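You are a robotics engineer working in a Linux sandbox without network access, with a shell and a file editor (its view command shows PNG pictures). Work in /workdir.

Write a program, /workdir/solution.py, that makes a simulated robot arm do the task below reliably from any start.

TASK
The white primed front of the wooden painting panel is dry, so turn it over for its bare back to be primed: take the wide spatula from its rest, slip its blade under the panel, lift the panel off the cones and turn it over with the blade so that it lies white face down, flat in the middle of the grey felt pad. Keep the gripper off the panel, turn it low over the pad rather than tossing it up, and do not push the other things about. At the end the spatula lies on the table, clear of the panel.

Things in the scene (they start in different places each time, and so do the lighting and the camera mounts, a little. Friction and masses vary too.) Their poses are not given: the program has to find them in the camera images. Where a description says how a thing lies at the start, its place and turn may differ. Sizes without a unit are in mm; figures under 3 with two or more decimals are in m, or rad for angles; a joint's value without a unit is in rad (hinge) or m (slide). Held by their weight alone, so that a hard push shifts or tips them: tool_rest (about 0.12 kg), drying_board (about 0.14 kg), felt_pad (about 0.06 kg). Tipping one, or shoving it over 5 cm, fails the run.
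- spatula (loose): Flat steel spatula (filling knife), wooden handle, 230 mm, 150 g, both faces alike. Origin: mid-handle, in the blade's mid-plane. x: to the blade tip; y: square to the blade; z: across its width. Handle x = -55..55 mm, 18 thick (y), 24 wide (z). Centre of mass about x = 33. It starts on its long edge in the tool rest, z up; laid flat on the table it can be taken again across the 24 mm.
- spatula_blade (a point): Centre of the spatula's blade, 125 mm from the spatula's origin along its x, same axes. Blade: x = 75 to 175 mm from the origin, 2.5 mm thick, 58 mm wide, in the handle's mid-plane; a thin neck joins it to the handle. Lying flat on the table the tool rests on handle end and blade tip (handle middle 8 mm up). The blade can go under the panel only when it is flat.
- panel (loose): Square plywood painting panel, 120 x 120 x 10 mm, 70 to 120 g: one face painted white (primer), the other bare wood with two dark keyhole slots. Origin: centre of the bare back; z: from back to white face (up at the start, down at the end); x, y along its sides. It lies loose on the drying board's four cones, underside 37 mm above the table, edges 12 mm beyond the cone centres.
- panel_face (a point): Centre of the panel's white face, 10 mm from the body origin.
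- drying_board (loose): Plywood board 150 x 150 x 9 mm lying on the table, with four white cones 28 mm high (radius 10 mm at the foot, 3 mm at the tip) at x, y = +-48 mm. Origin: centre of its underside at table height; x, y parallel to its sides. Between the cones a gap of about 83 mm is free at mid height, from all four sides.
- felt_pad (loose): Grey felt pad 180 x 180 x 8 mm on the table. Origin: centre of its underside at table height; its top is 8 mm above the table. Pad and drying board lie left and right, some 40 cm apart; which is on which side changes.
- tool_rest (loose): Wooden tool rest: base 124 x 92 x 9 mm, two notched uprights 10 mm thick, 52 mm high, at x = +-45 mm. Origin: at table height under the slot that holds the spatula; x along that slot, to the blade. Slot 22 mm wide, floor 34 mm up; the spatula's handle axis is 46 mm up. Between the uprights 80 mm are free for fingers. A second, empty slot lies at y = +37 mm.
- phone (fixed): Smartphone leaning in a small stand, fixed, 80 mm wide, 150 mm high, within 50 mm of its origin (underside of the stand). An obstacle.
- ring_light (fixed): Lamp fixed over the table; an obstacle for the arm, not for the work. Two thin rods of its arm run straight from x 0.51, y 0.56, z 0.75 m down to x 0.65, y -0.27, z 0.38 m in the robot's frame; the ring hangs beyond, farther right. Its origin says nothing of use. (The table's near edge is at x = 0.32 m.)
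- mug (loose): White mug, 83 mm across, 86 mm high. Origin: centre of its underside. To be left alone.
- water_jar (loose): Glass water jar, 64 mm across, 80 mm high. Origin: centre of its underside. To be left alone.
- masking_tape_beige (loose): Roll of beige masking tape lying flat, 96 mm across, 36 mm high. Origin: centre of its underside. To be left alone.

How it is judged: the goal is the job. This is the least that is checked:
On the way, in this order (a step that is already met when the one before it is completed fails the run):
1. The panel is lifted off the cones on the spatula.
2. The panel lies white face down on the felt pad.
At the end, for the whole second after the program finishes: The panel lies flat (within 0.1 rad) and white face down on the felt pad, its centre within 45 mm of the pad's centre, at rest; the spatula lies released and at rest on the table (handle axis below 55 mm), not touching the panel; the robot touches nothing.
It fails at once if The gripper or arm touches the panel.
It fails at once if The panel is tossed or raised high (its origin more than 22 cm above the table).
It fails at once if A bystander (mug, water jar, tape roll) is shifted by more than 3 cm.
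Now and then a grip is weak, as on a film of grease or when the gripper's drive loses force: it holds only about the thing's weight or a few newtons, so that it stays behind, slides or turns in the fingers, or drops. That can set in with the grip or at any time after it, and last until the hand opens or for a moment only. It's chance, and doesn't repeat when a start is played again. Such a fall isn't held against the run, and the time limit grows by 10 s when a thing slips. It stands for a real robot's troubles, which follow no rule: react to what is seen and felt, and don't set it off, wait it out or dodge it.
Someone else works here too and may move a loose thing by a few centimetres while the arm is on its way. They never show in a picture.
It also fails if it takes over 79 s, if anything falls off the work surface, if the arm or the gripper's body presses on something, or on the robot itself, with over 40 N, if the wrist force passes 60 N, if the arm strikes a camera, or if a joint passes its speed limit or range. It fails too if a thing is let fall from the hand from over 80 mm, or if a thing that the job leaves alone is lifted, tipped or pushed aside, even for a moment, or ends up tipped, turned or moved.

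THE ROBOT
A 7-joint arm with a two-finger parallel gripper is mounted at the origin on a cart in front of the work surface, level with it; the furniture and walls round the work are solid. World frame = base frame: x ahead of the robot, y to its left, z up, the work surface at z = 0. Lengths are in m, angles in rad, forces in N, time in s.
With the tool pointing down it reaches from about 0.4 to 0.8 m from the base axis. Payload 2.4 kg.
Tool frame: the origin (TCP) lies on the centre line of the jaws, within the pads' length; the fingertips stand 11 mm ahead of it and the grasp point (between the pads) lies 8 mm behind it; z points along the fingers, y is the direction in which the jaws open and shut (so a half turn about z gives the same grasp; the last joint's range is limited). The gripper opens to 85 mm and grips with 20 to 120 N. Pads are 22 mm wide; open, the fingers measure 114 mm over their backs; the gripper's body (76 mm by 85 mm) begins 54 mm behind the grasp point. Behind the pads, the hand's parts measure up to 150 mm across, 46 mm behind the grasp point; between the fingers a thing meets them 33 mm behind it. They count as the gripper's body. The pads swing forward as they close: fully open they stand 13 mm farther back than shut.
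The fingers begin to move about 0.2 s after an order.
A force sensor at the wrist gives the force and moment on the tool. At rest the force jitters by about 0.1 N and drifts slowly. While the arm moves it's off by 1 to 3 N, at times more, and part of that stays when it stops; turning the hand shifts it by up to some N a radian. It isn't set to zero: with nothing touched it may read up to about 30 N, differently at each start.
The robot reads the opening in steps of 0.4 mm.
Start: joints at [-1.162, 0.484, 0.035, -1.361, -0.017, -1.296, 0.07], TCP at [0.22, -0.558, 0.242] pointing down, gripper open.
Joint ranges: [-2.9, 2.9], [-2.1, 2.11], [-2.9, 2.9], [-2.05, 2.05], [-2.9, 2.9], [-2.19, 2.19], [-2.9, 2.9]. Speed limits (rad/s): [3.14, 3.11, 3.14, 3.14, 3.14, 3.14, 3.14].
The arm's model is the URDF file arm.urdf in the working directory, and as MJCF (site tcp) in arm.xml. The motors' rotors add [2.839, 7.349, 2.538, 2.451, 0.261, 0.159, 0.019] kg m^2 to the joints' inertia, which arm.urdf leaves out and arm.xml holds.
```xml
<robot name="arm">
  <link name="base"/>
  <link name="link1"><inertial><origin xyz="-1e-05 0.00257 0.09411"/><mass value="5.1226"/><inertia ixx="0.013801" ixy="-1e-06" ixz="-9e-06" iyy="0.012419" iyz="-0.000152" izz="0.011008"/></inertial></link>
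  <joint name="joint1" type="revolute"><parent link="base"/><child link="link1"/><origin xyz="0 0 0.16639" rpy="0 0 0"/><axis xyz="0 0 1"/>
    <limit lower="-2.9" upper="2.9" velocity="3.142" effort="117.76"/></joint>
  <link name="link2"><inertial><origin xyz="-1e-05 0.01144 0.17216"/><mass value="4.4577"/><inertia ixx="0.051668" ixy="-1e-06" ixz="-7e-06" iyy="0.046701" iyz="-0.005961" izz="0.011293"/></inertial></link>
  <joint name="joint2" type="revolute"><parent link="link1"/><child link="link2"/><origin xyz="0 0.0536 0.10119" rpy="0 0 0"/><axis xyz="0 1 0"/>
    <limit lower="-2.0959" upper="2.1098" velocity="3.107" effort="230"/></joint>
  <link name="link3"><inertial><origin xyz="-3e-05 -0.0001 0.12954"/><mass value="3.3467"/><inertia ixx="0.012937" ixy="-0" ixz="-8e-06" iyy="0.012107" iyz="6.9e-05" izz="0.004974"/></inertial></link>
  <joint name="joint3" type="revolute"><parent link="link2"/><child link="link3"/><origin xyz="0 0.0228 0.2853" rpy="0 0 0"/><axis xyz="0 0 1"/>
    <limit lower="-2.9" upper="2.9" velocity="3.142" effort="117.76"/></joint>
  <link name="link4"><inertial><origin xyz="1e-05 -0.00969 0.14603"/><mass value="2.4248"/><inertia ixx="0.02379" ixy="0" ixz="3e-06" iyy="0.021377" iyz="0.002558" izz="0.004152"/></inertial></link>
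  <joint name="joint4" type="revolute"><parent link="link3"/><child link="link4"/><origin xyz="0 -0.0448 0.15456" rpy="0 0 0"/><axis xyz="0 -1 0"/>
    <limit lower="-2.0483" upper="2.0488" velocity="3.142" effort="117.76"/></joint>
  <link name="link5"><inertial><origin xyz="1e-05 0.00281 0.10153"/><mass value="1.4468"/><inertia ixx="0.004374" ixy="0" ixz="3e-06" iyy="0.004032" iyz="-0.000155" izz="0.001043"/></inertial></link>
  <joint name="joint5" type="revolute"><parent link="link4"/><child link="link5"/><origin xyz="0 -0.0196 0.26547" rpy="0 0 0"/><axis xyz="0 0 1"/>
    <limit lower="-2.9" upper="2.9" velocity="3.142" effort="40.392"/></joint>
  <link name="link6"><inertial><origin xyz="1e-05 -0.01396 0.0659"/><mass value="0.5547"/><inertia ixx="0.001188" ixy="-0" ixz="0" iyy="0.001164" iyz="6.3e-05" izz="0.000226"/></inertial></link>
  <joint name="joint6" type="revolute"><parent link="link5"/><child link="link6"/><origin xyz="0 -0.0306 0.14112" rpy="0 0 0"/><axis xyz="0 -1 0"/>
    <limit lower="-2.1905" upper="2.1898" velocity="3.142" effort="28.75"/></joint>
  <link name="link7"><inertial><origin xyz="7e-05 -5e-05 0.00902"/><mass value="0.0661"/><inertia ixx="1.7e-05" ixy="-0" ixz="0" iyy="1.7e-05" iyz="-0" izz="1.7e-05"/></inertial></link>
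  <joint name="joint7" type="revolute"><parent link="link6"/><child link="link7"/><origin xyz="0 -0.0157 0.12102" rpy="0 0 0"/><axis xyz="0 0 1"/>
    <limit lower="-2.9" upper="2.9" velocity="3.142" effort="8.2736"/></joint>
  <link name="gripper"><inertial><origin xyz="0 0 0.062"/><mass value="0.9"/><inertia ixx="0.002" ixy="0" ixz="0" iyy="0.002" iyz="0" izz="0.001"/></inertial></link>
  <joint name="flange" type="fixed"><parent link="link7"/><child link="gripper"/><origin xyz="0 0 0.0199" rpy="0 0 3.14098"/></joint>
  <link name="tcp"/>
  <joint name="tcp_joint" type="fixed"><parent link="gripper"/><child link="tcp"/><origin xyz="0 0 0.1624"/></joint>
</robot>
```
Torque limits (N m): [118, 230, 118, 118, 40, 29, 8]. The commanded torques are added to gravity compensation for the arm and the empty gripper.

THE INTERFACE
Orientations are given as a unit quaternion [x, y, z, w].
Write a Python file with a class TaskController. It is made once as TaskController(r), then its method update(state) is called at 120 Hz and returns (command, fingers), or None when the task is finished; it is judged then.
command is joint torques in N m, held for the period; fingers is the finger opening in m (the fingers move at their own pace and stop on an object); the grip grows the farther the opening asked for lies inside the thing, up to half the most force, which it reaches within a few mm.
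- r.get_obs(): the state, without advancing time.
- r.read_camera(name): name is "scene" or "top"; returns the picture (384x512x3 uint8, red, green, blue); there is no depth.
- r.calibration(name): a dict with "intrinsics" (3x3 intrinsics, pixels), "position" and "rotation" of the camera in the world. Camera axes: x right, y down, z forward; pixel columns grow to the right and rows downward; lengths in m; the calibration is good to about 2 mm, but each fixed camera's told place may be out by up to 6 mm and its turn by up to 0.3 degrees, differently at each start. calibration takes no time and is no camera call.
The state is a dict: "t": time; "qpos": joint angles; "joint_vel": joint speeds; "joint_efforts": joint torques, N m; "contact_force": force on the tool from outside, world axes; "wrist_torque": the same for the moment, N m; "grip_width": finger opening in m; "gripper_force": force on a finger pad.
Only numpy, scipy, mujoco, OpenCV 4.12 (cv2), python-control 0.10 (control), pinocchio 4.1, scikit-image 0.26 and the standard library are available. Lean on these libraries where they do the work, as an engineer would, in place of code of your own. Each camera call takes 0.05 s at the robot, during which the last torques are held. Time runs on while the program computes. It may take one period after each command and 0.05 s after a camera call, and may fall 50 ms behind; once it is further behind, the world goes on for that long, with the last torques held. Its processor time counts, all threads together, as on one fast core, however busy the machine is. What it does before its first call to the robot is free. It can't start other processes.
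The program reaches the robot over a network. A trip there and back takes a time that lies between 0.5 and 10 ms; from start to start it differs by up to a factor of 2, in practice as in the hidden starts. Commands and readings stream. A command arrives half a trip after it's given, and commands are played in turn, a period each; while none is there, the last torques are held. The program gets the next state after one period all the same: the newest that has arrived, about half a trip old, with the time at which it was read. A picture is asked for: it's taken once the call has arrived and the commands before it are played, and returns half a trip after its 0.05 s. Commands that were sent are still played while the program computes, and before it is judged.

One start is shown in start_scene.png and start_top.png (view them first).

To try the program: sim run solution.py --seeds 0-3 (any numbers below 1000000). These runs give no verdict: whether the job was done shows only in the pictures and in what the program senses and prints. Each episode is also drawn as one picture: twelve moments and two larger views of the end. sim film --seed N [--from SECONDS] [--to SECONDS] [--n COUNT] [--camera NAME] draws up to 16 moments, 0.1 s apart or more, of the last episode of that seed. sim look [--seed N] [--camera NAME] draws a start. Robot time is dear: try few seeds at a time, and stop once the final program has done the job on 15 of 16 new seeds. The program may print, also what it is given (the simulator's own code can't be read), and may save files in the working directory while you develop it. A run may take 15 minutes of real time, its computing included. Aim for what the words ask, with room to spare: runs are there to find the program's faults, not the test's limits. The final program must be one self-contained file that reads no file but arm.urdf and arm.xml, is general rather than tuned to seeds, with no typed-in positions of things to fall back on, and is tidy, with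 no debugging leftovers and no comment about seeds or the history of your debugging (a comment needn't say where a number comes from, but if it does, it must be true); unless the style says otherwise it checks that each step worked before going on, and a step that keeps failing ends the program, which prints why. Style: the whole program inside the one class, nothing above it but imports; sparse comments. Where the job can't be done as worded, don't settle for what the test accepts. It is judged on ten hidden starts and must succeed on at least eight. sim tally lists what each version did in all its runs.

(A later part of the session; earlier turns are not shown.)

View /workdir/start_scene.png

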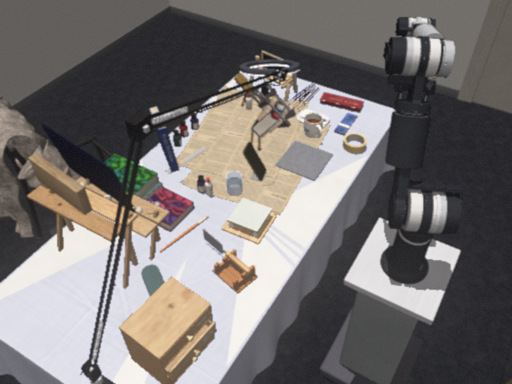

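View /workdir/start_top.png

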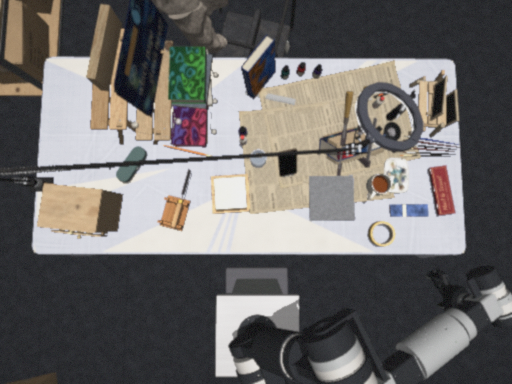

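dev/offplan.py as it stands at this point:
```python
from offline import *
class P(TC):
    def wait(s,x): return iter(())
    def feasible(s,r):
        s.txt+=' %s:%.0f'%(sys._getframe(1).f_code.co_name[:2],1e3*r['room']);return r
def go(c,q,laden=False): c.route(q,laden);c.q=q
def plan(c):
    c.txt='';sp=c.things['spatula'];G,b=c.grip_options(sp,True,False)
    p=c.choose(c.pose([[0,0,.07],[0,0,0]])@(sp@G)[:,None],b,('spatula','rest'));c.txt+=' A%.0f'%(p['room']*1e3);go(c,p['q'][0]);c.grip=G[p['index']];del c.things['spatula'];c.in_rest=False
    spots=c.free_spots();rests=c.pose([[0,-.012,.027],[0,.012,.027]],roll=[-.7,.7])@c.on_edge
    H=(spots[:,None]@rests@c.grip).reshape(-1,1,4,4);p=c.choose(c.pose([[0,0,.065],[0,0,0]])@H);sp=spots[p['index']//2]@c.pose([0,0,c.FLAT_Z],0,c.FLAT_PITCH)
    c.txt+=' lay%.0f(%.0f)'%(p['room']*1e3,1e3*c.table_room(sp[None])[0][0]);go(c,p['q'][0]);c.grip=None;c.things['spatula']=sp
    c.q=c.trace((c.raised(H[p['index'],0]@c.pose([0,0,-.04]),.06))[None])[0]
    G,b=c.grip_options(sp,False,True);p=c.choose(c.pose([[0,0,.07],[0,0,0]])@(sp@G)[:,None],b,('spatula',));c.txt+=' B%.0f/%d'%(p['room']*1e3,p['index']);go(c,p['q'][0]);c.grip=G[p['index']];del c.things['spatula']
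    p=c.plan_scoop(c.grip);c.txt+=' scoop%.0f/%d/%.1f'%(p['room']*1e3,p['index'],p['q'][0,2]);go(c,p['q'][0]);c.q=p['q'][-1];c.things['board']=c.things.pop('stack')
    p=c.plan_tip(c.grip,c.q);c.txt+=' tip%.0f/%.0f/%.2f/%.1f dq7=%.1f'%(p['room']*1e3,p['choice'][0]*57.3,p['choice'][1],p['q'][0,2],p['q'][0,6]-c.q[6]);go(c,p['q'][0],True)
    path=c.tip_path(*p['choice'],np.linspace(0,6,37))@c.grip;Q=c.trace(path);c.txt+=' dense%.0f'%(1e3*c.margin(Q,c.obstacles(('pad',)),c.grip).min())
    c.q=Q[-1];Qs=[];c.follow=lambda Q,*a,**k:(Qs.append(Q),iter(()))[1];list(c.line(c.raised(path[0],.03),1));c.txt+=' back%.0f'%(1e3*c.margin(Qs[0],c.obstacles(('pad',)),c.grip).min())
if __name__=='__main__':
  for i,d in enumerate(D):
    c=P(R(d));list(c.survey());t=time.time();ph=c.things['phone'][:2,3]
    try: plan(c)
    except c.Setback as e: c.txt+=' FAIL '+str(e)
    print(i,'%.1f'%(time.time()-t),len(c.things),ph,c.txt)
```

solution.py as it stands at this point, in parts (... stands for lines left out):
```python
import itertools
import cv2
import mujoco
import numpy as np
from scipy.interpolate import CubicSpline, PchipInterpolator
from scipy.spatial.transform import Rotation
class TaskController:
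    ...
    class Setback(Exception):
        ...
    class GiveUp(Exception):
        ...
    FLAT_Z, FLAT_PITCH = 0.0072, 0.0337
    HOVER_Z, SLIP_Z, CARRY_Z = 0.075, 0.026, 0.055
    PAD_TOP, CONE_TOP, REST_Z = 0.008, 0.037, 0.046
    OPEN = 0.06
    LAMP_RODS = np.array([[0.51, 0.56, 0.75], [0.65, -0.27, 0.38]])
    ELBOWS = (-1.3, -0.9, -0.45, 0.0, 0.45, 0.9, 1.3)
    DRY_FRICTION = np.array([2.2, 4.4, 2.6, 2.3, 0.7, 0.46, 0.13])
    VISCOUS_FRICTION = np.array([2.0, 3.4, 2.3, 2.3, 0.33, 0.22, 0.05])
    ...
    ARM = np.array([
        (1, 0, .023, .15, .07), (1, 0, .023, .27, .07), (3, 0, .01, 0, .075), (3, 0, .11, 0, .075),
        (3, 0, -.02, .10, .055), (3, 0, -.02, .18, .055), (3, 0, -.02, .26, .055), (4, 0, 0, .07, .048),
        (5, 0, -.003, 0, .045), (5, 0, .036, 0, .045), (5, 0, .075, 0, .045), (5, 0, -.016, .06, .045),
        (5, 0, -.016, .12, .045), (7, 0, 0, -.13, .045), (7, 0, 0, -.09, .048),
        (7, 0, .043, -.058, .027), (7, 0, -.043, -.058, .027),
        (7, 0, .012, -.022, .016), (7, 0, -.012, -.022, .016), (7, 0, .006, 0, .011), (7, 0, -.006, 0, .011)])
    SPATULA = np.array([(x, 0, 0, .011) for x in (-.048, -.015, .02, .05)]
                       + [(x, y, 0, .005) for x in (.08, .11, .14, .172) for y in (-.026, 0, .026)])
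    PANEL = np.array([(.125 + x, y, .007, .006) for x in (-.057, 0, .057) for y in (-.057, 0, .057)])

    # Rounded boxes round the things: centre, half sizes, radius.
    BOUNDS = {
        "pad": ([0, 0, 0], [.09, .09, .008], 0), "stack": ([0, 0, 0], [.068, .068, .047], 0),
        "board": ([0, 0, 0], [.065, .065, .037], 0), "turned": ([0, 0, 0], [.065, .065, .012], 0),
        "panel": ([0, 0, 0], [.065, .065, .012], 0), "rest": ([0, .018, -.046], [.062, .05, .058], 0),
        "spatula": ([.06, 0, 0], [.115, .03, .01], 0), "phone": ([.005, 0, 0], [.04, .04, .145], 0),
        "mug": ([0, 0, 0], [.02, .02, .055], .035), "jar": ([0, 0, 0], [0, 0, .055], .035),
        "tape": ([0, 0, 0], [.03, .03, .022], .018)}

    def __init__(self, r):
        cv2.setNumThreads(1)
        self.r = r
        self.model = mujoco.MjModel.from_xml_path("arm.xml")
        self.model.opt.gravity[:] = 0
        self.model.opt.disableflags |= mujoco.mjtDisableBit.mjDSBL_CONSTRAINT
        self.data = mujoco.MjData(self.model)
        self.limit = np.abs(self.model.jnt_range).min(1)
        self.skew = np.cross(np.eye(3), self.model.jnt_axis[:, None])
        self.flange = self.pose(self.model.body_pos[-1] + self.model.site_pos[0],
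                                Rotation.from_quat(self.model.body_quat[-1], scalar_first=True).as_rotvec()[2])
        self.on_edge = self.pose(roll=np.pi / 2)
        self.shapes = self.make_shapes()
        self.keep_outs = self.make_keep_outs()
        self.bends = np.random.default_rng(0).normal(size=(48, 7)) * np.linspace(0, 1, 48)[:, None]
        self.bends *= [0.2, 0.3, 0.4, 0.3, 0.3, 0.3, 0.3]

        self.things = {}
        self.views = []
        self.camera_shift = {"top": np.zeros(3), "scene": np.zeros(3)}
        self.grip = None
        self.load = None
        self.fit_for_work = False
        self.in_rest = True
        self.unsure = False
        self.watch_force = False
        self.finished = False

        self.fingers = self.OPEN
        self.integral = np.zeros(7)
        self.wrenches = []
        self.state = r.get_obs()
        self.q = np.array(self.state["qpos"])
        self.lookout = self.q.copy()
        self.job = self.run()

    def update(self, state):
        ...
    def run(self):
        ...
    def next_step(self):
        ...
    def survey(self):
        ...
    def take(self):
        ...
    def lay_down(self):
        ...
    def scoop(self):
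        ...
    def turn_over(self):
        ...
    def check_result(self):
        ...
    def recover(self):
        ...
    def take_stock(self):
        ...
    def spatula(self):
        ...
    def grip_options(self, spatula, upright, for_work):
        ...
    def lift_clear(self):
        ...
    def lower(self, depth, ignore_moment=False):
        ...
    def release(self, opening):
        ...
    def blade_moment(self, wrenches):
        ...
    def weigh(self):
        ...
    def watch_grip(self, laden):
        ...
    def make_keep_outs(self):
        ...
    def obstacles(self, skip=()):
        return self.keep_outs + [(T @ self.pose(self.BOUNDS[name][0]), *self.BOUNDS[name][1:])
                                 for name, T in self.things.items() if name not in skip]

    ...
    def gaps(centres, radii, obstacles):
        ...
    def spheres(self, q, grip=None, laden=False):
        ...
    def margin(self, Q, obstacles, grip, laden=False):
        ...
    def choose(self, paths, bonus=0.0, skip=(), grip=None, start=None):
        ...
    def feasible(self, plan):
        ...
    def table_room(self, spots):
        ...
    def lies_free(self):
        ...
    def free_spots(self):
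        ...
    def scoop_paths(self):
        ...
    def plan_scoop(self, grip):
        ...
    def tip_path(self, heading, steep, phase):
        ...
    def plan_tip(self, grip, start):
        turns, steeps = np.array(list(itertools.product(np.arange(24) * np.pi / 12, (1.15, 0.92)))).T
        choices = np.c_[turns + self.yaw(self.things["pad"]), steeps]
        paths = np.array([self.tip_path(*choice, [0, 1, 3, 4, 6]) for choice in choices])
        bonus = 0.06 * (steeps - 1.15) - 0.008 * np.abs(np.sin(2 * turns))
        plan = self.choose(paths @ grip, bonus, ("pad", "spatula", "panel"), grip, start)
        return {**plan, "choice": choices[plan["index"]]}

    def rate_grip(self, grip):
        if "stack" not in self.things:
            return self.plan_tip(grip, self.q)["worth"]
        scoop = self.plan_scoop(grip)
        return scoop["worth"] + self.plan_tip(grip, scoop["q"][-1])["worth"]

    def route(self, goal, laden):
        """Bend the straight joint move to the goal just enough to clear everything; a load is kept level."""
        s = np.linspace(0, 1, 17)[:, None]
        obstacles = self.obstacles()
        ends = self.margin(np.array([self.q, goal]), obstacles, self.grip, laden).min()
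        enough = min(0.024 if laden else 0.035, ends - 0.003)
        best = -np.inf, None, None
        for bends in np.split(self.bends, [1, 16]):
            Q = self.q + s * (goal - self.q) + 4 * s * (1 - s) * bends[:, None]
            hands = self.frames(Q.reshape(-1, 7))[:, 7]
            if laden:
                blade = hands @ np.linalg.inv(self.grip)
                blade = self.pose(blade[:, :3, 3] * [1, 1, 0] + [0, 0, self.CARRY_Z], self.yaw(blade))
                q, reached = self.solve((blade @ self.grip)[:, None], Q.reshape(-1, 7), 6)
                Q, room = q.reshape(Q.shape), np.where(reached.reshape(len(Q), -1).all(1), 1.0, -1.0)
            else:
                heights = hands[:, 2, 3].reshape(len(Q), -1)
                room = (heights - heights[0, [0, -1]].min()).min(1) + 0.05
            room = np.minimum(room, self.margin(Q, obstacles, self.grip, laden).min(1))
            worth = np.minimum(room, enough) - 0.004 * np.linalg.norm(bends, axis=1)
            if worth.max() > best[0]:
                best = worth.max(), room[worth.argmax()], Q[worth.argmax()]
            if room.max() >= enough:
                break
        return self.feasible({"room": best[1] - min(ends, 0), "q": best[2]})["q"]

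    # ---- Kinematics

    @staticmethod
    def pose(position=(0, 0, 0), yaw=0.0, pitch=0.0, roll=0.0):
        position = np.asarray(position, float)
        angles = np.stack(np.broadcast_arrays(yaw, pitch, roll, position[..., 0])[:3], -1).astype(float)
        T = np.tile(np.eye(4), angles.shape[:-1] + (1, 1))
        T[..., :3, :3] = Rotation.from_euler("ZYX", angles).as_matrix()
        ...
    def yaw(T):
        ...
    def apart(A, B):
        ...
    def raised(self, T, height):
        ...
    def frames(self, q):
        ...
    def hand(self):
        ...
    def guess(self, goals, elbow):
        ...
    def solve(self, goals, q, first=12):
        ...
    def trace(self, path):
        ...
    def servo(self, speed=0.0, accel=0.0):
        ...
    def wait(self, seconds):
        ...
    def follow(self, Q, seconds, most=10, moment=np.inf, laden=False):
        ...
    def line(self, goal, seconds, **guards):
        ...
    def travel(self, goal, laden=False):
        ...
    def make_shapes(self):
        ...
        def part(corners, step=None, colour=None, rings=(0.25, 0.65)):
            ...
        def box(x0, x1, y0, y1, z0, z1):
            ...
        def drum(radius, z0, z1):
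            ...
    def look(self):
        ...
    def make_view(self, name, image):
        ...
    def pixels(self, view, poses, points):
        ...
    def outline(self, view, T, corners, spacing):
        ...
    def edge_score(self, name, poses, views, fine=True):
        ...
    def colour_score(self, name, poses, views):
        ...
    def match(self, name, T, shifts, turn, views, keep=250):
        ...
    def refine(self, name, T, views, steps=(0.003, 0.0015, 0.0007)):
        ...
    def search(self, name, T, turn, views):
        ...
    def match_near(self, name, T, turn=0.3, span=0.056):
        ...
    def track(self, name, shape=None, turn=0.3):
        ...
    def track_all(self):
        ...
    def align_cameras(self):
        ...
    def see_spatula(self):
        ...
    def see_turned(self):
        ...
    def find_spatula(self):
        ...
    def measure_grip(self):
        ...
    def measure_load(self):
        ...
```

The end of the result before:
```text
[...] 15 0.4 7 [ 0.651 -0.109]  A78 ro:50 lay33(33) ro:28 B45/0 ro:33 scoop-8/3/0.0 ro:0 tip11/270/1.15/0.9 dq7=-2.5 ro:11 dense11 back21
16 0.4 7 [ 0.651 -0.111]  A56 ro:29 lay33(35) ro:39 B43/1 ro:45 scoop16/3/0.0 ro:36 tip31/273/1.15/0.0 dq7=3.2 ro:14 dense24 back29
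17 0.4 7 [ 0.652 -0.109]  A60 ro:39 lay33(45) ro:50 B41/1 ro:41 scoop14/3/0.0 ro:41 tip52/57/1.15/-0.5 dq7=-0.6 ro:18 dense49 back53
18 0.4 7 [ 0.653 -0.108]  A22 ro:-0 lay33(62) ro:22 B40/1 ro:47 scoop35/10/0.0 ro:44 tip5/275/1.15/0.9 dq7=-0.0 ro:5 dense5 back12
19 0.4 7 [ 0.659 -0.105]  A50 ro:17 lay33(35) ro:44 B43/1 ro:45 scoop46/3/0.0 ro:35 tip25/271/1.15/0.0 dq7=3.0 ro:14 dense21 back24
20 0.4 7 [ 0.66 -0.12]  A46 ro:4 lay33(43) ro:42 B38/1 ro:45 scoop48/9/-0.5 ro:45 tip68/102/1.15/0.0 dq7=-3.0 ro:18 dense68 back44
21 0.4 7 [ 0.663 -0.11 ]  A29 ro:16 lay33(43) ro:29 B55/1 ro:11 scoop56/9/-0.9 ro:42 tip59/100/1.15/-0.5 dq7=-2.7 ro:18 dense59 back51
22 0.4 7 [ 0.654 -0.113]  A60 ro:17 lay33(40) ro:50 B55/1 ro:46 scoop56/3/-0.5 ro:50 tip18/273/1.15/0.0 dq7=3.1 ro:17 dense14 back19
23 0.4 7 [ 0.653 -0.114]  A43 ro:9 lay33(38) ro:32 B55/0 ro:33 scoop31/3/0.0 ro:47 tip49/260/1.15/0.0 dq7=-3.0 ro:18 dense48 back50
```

```bash
cd /workdir; python - <<'E'
s=open('solution.py').read()
a=s.index("    def route(");b=s.index("    # ---- Kinematics")
s=s[:a]+'''    def route(self, goal, laden):
        """Bend the straight joint move to the goal just enough to clear everything; a load is kept level."""
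        s = np.linspace(0, 1, 21)
        obstacles = self.obstacles()
        first, last = self.margin(np.array([self.q, goal]), obstacles, self.grip, laden) - 0.002
        wanted = np.minimum(np.minimum(first + 0.1 * s, last + 0.1 * (1 - s)), 0.018 if laden else 0.04)
        waves = np.sin(np.pi * np.outer(s, [1, 2]))
        bend = np.zeros((2, 7))
        for trials in self.bends:
            bends = bend + trials
            Q = self.q + np.outer(s, goal - self.q) + waves @ bends
            hands = self.frames(Q.reshape(-1, 7))[:, 7]
            if laden:
                blade = hands @ np.linalg.inv(self.grip)
                blade = self.pose(blade[:, :3, 3] * [1, 1, 0] + [0, 0, self.CARRY_Z], self.yaw(blade))
                q, reached = self.solve((blade @ self.grip)[:, None], Q.reshape(-1, 7), 5)
                Q, room = q.reshape(Q.shape), np.where(reached, 1.0, -1.0).reshape(len(Q), -1)
            else:
                heights = hands[:, 2, 3].reshape(len(Q), -1)
                room = heights - heights[0, [0, -1]].min() + 0.06
            room = np.minimum(room, self.margin(Q, obstacles, self.grip, laden))
            lack = np.maximum(wanted - room, 0)
            best = np.argmin(lack.max(1) + lack.mean(1) + 0.006 * np.linalg.norm(bends, axis=(1, 2)))
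            bend = bends[best]
            if lack[best].max() < 0.003:
                break
        return self.feasible({"room": room[best].min() - min(first, last, 0), "q": Q[best]})["q"]

'''+s[b:]
s=s.replace('''        self.bends = np.random.default_rng(0).normal(size=(48, 7)) * np.linspace(0, 1, 48)[:, None]
        self.bends *= [0.2, 0.3, 0.4, 0.3, 0.3, 0.3, 0.3]
''','''        spread = np.linspace(0, 1, 20)[:, None, None] * np.outer([1, 0.5], [0.1, 0.15, 0.2, 0.2, 0.15, 0.15, 0.2])
        self.bends = [np.zeros((1, 2, 7)), *np.random.default_rng(0).normal(size=(6, 20, 2, 7)) * spread]
''')
open('solution.py','w').write(s)
s=open('dev/offplan.py').read()
s=s.replace("def plan(c):","""def why(c,Q,skip):
    ce,r=c.spheres(Q,c.grip);names=['rods','k1','k2','k3','k4']+[n for n in c.things if n not in skip]
    g=np.array([c.gaps(ce,r,[o])*(1+(r<.02)) for o in c.obstacles(skip)]);i=np.unravel_index(g.argmin(),g.shape)
    if g.min()<.013: c.txt+='[%s k%d s%d]'%(names[i[0]],i[1],i[2])
def plan(c):""")
s=s.replace("go(c,p['q'][0]);c.q=p['q'][-1]","why(c,p['q'],('stack',));go(c,p['q'][0]);c.q=p['q'][-1]").replace("    c.q=Q[-1];Qs","    why(c,Q,('pad',));c.q=Q[-1];Qs")
open('dev/offplan.py','w').write(s)
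E
cd dev; OMP_NUM_THREADS=1 python offplan.py | cut -c1-6,25-; python -c "
import pickle,numpy as np
A=pickle.load(open('poses.pkl','rb'));d=np.array([a['panel'][0][0]-a['board'][0][0] for a in A])*[1e3,1e3,57];print(d.mean(0),d.std(0),abs(d).max(0))"
```

```text
0 0.6  A90 ro:42 lay33(29) ro:43 B39/1 ro:36 scoop4/4/-0.5[phone k0 s15] ro:4 tip10/276/1.15/0.5 dq7=3.6 ro:-5 dense6[rods k20 s10] back12
1 0.4  A78 ro:49 lay33(48) ro:40 B55/1 ro:56 scoop17/9/-0.5 ro:17 tip69/86/1.15/-0.5 dq7=-3.1 ro:18 dense64 back60
2 0.5  A10 ro:10 lay33(45) ro:10 B55/1 ro:58 scoop30/9/0.0 ro:53 tip49/104/1.15/0.0 dq7=-3.3 ro:14 dense45 back65
3 0.4  A81 ro:50 lay33(42) ro:38 B42/1 ro:33 scoop14/9/-0.5 ro:40 tip55/246/1.15/-0.9 dq7=1.3 ro:18 dense55 back55
4 0.4  A77 ro:38 lay33(40) ro:49 B50/1 ro:55 scoop31/9/-0.5 ro:45 tip39/97/1.15/-0.5 dq7=-3.3 ro:18 dense38 back46
5 0.4  A20 ro:20 lay33(38) ro:20 B32/1 ro:17 scoop14/3/0.0 ro:39 tip47/47/1.15/-0.5 dq7=-0.6 ro:18 dense41 back35
6 0.4  A90 ro:56 lay33(29) ro:44 B30/1 ro:57 scoop47/9/-0.9 ro:52 tip41/53/1.15/-1.3 dq7=-2.6 ro:18 dense41 back46
7 0.4  A69 ro:53 lay33(32) ro:41 B28/0 ro:28 scoop30/9/0.0 ro:28 tip31/268/1.15/0.0 dq7=-0.5 ro:18 dense31 back34
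8 0.4  A48 ro:48 lay33(37) ro:48 B55/0 ro:56 scoop37/9/0.0 ro:47 tip40/91/1.15/0.0 dq7=3.2 ro:15 dense40 back40
9 0.4  A83 ro:50 lay33(37) ro:46 B48/0 ro:56 scoop14/11/0.0 ro:40 tip48/65/1.15/-0.5 dq7=3.2 ro:18 dense48 back53
10 0.5  A64 ro:48 lay33(34) ro:56 B46/1 ro:54 scoop37/3/0.0 ro:40 tip51/259/1.15/0.0 dq7=3.1 ro:8 dense49 back47
11 0.5  A66 ro:39 lay33(40) ro:43 B55/1 ro:41 scoop26/4/-0.5 ro:26 tip38/274/1.15/-0.5 dq7=2.9 ro:16 dense38 back38
12 0.4  A41 ro:58 lay33(47) ro:42 B55/0 ro:58 scoop37/3/0.0 ro:52 tip38/269/1.15/-0.5 dq7=-3.3 ro:18 dense37 back36
13 0.5  A55 ro:40 lay33(41) ro:46 B44/1 ro:53 scoop45/3/0.0 ro:40 tip49/257/1.15/0.0 dq7=3.4 ro:17 dense48 back53
14 0.4  A55 ro:40 lay33(45) ro:38 B22/1 ro:10 scoop23/3/-0.5 ro:34 tip39/267/1.15/0.0 dq7=3.4 ro:18 dense33 back35
15 0.4  A78 ro:49 lay33(33) ro:35 B45/0 ro:37 scoop-8/3/0.0[phone k1 s14] ro:2 tip11/270/1.15/0.9 dq7=-2.5 ro:11 dense11 back21
16 0.5  A56 ro:41 lay33(35) ro:49 B43/1 ro:51 scoop16/3/0.0 ro:44 tip31/273/1.15/0.0 dq7=3.2 ro:13 dense24 back29
17 0.4  A60 ro:43 lay33(45) ro:53 B41/1 ro:41 scoop14/3/0.0 ro:41 tip52/57/1.15/-0.5 dq7=-0.6 ro:18 dense49 back53
18 0.6  A22 ro:22 lay33(62) ro:22 B40/1 ro:57 scoop35/10/0.0 ro:58 tip5/275/1.15/0.9 dq7=-0.0 ro:5 dense5[rods k20 s10] back12
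19 0.5  A50 ro:60 lay33(35) ro:51 B43/1 ro:51 scoop46/3/0.0 ro:40 tip25/271/1.15/0.0 dq7=3.0 ro:13 dense21 back24
20 0.5A46 ro:39 lay33(43) ro:46 B38/1 ro:45 scoop48/9/-0.5 ro:45 tip68/102/1.15/0.0 dq7=-3.0 ro:18 dense68 back44
21 0.5  A29 ro:29 lay33(43) ro:29 B55/1 ro:11 scoop56/9/-0.9 ro:52 tip59/100/1.15/-0.5 dq7=-2.7 ro:18 dense59 back51
22 0.4  A60 ro:60 lay33(40) ro:39 B55/1 ro:46 scoop56/3/-0.5 ro:51 tip18/273/1.15/0.0 dq7=3.1 ro:18 dense14 back19
23 0.5  A43 ro:43 lay33(38) ro:21 B55/0 ro:37 scoop31/3/0.0 ro:47 tip49/260/1.15/0.0 dq7=-3.0 ro:18 dense48 back50
[ 0.12916667  0.24583333 -0.7144    ] [1.88181631 2.95944521 1.68862012] [3.8  8.2  3.42]
```

```bash
cd /workdir; python - <<'E'
s=open('solution.py').read()
a=s.index("    # Rounded boxes round the things");b=s.index("    def __init__")
s=s[:a]+'''    # Rounded boxes round the things: centre, lean, half sizes, radius.
    BOUNDS = {
        "pad": ([0, 0, 0], 0, [.09, .09, .008], 0),
        "stack": ([0, 0, 0], 0, [.068, .068, .047], 0),
        "board": ([0, 0, 0], 0, [.065, .065, .037], 0),
        "panel": ([0, 0, 0], 0, [.065, .065, .012], 0),
        "turned": ([0, 0, 0], 0, [.065, .065, .012], 0),
        "rest": ([0, .018, -.046], 0, [.062, .05, .058], 0),
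        "spatula": ([.06, 0, 0], 0, [.115, .03, .01], 0),
        "phone": ([0, 0, .06], 0.5, [.028, .042, .085], 0),
        "mug": ([0, 0, 0], 0, [.02, .02, .055], .035),
        "jar": ([0, 0, 0], 0, [0, 0, .055], .035),
        "tape": ([0, 0, 0], 0, [.03, .03, .022], .018)}

'''+s[b:]
s=s.replace('''        return self.keep_outs + [(T @ self.pose(self.BOUNDS[name][0]), *self.BOUNDS[name][1:])
                                 for name, T in self.things.items() if name not in skip]''','''        return self.keep_outs + [(self.things[name] @ self.pose(centre, 0, lean), half, radius)
                                 for name, (centre, lean, half, radius) in self.BOUNDS.items()
                                 if name in self.things and name not in skip]''')
s=s.replace("[0, 1, 3, 4, 6]","[0, 1, 2.6, 3.4, 4, 6]")
open('solution.py','w').write(s)
E
cd dev; OMP_NUM_THREADS=1 python offplan.py | cut -c1-6,25- | sed -n '1p;11p;16p;19p'; cd ..; time sim run dev/logrun.py --seeds 2-7
```

```text
0 1.1  A90 ro:42 lay33(29) ro:43 B39/1 ro:36 scoop14/4/-0.5 ro:15 tip14/261/1.15/0.9 dq7=4.1 ro:11 dense13 back15
10 0.5  A64 ro:48 lay33(43) ro:37 B46/0 ro:20 scoop37/3/0.0 ro:41 tip49/259/1.15/0.0 dq7=-3.2 ro:18 dense49 back47
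15 0.5  A78 ro:49 lay33(32) ro:37 B27/0 ro:36 scoop8/4/0.0[phone k1 s16] ro:30 tip11/270/1.15/0.9 dq7=-2.6 ro:11 dense11 back21
18 0.7  A22 ro:22 lay33(62) ro:22 B40/1 ro:57 scoop35/10/0.0 ro:58 tip5/275/1.15/0.9 dq7=-0.0 ro:5 dense5[rods k20 s10] back12
seed 2: ran (55.24 s, 2.19 s of it while the program computed)
  peaks (forces smoothed over 0.04 s; joint_speed as a share of its limit): {'wrist_N': 17.55, 'joint_speed': 0.63}; upsets: ['felt_pad was moved 19 mm at 3.6 s']
  printed:
    log 376844618
    0.9 tight take 1 room 0.012 [ 0.85  0.66  0.   -1.4  -0.   -1.08  0.93]
    0.9 tight route None room 0.012 [-1.16  0.49  0.04 -1.36 -0.02 -1.3   0.07]
    9.2 MOVED pad [452.6 264.2   0.   14.2  -0. ] [468.8 256.5   0.   13.9  -0. ]
    9.2 tight route None room 0.012 [ 0.84  0.67 -0.   -1.4   0.   -1.08  0.92]
    15.3 track spatula [437.7  67.8   7.2 -13.3   1.9] moved 9.6 0.52
    take: the grip has gone weak
    19.9 RECOVER
    21.1 recovered {'stack': array([ 499.4, -151.3,    0. ,    3.2,   -0. ])} False
    25.4 track spatula [443.3  67.8   7.2 -14.7   1.9] moved 8.7 0.55
    30.2 tight scoop 9 room 0.015 [ 0.6   0.6  -0.45 -1.75  0.28 -0.87  1.55]
    36.3 weight 0.102
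    41.1 load [139.   -2.3   1.2  88.6   0. ] 0.60
    53.4 track spatula [542.2   5.5   7.2 150.    1.9] moved 5.9 0.47
    Done: the panel lies bare side up, 14 mm from the pad's centre.
    53.4 landed ahead 14 aside 0 head 104 steep 1.15 mingrip 59
seed 3: ran (46.96 s, 2.04 s of it while the program computed)
  peaks (forces smoothed over 0.04 s; joint_speed as a share of its limit): {'wrist_N': 15.67, 'joint_speed': 0.63}; upsets: ['felt_pad was moved 25 mm at 3.1 s']
  printed:
    log 376945570
    9.1 MOVED pad [479.2 180.4   0.   20.6  -0. ] [466.7 202.1   0.   20.6  -0. ]
    21.0 tight scoop 9 room 0.014 [ 0.5   0.52 -0.45 -1.87  0.26 -0.8   1.34]
    26.9 weight 0.108
    27.6 tight route None room 0.014 [ 0.19  0.62 -0.45 -1.79  0.32 -0.8   1.01]
    32.0 load [108.2 -10.8   1.2  91.9   0. ] 0.43
    45.1 track spatula [501.5 -47.7   7.2  42.6   1.9] moved 10.0 0.53
    Done: the panel lies bare side up, 15 mm from the pad's centre.
    45.1 landed ahead 10 aside 10 head 111 steep 1.15 mingrip 59
seed 4: ran (47.18 s, 1.95 s of it while the program computed)
  peaks (forces smoothed over 0.04 s; joint_speed as a share of its limit): {'wrist_N': 19.13, 'joint_speed': 0.62}
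  printed:
    log 376971601
    9.0 MOVED mug [ 570.  -459.8    0.    -1.7   -0. ] [ 576.7 -465.8    0.     2.1   -0. ]
    16.0 track spatula [437.8  60.7   7.2   7.6   1.9] moved 8.8 0.55
    21.6 tight scoop 3 room 0.014 [ 0.05  0.51  0.   -1.78  0.04 -0.86 -1.62]
    27.7 weight 0.110
    28.4 MOVED mug [ 576.7 -465.8    0.     2.1   -0. ] [ 569.  -460.3    0.     2.4   -0. ]
    33.0 load [123.8  -4.2   1.3 -88.6   0. ] 0.63
    45.3 MOVED mug [ 569.  -460.3    0.     2.4   -0. ] [ 570.5 -468.5    0.     3.    -0. ]
    Done: the panel lies bare side up, 7 mm from the pad's centre.
    45.3 landed ahead 6 aside -4 head 257 steep 1.15 mingrip 58
seed 5: ran (45.11 s, 1.76 s of it while the program computed)
  peaks (forces smoothed over 0.04 s; joint_speed as a share of its limit): {'wrist_N': 16.3, 'joint_speed': 0.62}
  printed:
    log 376842964
    25.7 weight 0.085
    30.6 load [119.9  -3.5   1.2  91.1   0. ] 0.50
    43.4 track spatula [ 527.  -167.8    7.2  120.     1.9] moved 10.5 0.51
    43.4 MOVED mug [ 577.4 -459.5    0.     1.8   -0. ] [ 585.6 -469.2    0.     4.9   -0. ]
    Done: the panel lies bare side up, 4 mm from the pad's centre.
    43.4 landed ahead 4 aside 3 head 98 steep 1.15 mingrip 59
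seed 6: ran (47.65 s, 1.75 s of it while the program computed)
  peaks (forces smoothed over 0.04 s; joint_speed as a share of its limit): {'wrist_N': 13.82, 'joint_speed': 0.62}
  printed:
    log 494284610
    15.1 track spatula [458.8 217.7   7.2  15.    1.9] moved 2.6 0.45
    26.8 weight 0.059
    30.6 load [122.4 -10.8   1.2  92.7   0. ] 0.44
    45.9 track spatula [ 526.7  -80.     7.2 -151.     1.9] moved 7.6 0.45
    Done: the panel lies bare side up, 17 mm from the pad's centre.
    45.9 landed ahead 17 aside 4 head 53 steep 1.15 mingrip 59
seed 7: ran (61.85 s, 2.47 s of it while the program computed)
  peaks (forces smoothed over 0.04 s; joint_speed as a share of its limit): {'wrist_N': 14.84, 'joint_speed': 0.62}
  printed:
    log 496705302
    30.1 weight 0.074
    turn_over: the blade has lost its load
    33.4 RECOVER
    39.5 recovered {'spatula': array([493.7, -41.3,   7.2, -95.7,   1.9]), 'panel': array([ 486.7, -167.2,    4.7,  -98. ,    1.9])} False
    41.7 track spatula [494.5 -41.2   7.2 -95.6   1.9] moved 0.8 0.46
    47.5 load [126.2   3.    1.7  -2.1   0. ] 0.62
    Done: the panel lies bare side up, 8 mm from the pad's centre.
    60.1 landed ahead -8 aside -3 head 267 steep 1.15 mingrip 59
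seed 2 drawn, picture: /workdir/pics/film_32_2.png
seed 3 drawn, picture: /workdir/pics/film_32_3.png
seed 4 drawn, picture: /workdir/pics/film_32_4.png
seed 5 drawn, picture: /workdir/pics/film_32_5.png
seed 6 drawn, picture: /workdir/pics/film_32_6.png
seed 7 drawn, picture: /workdir/pics/film_32_7.png
6 run

real	5m15.475s
user	0m0.032s
sys	0m0.018s
```

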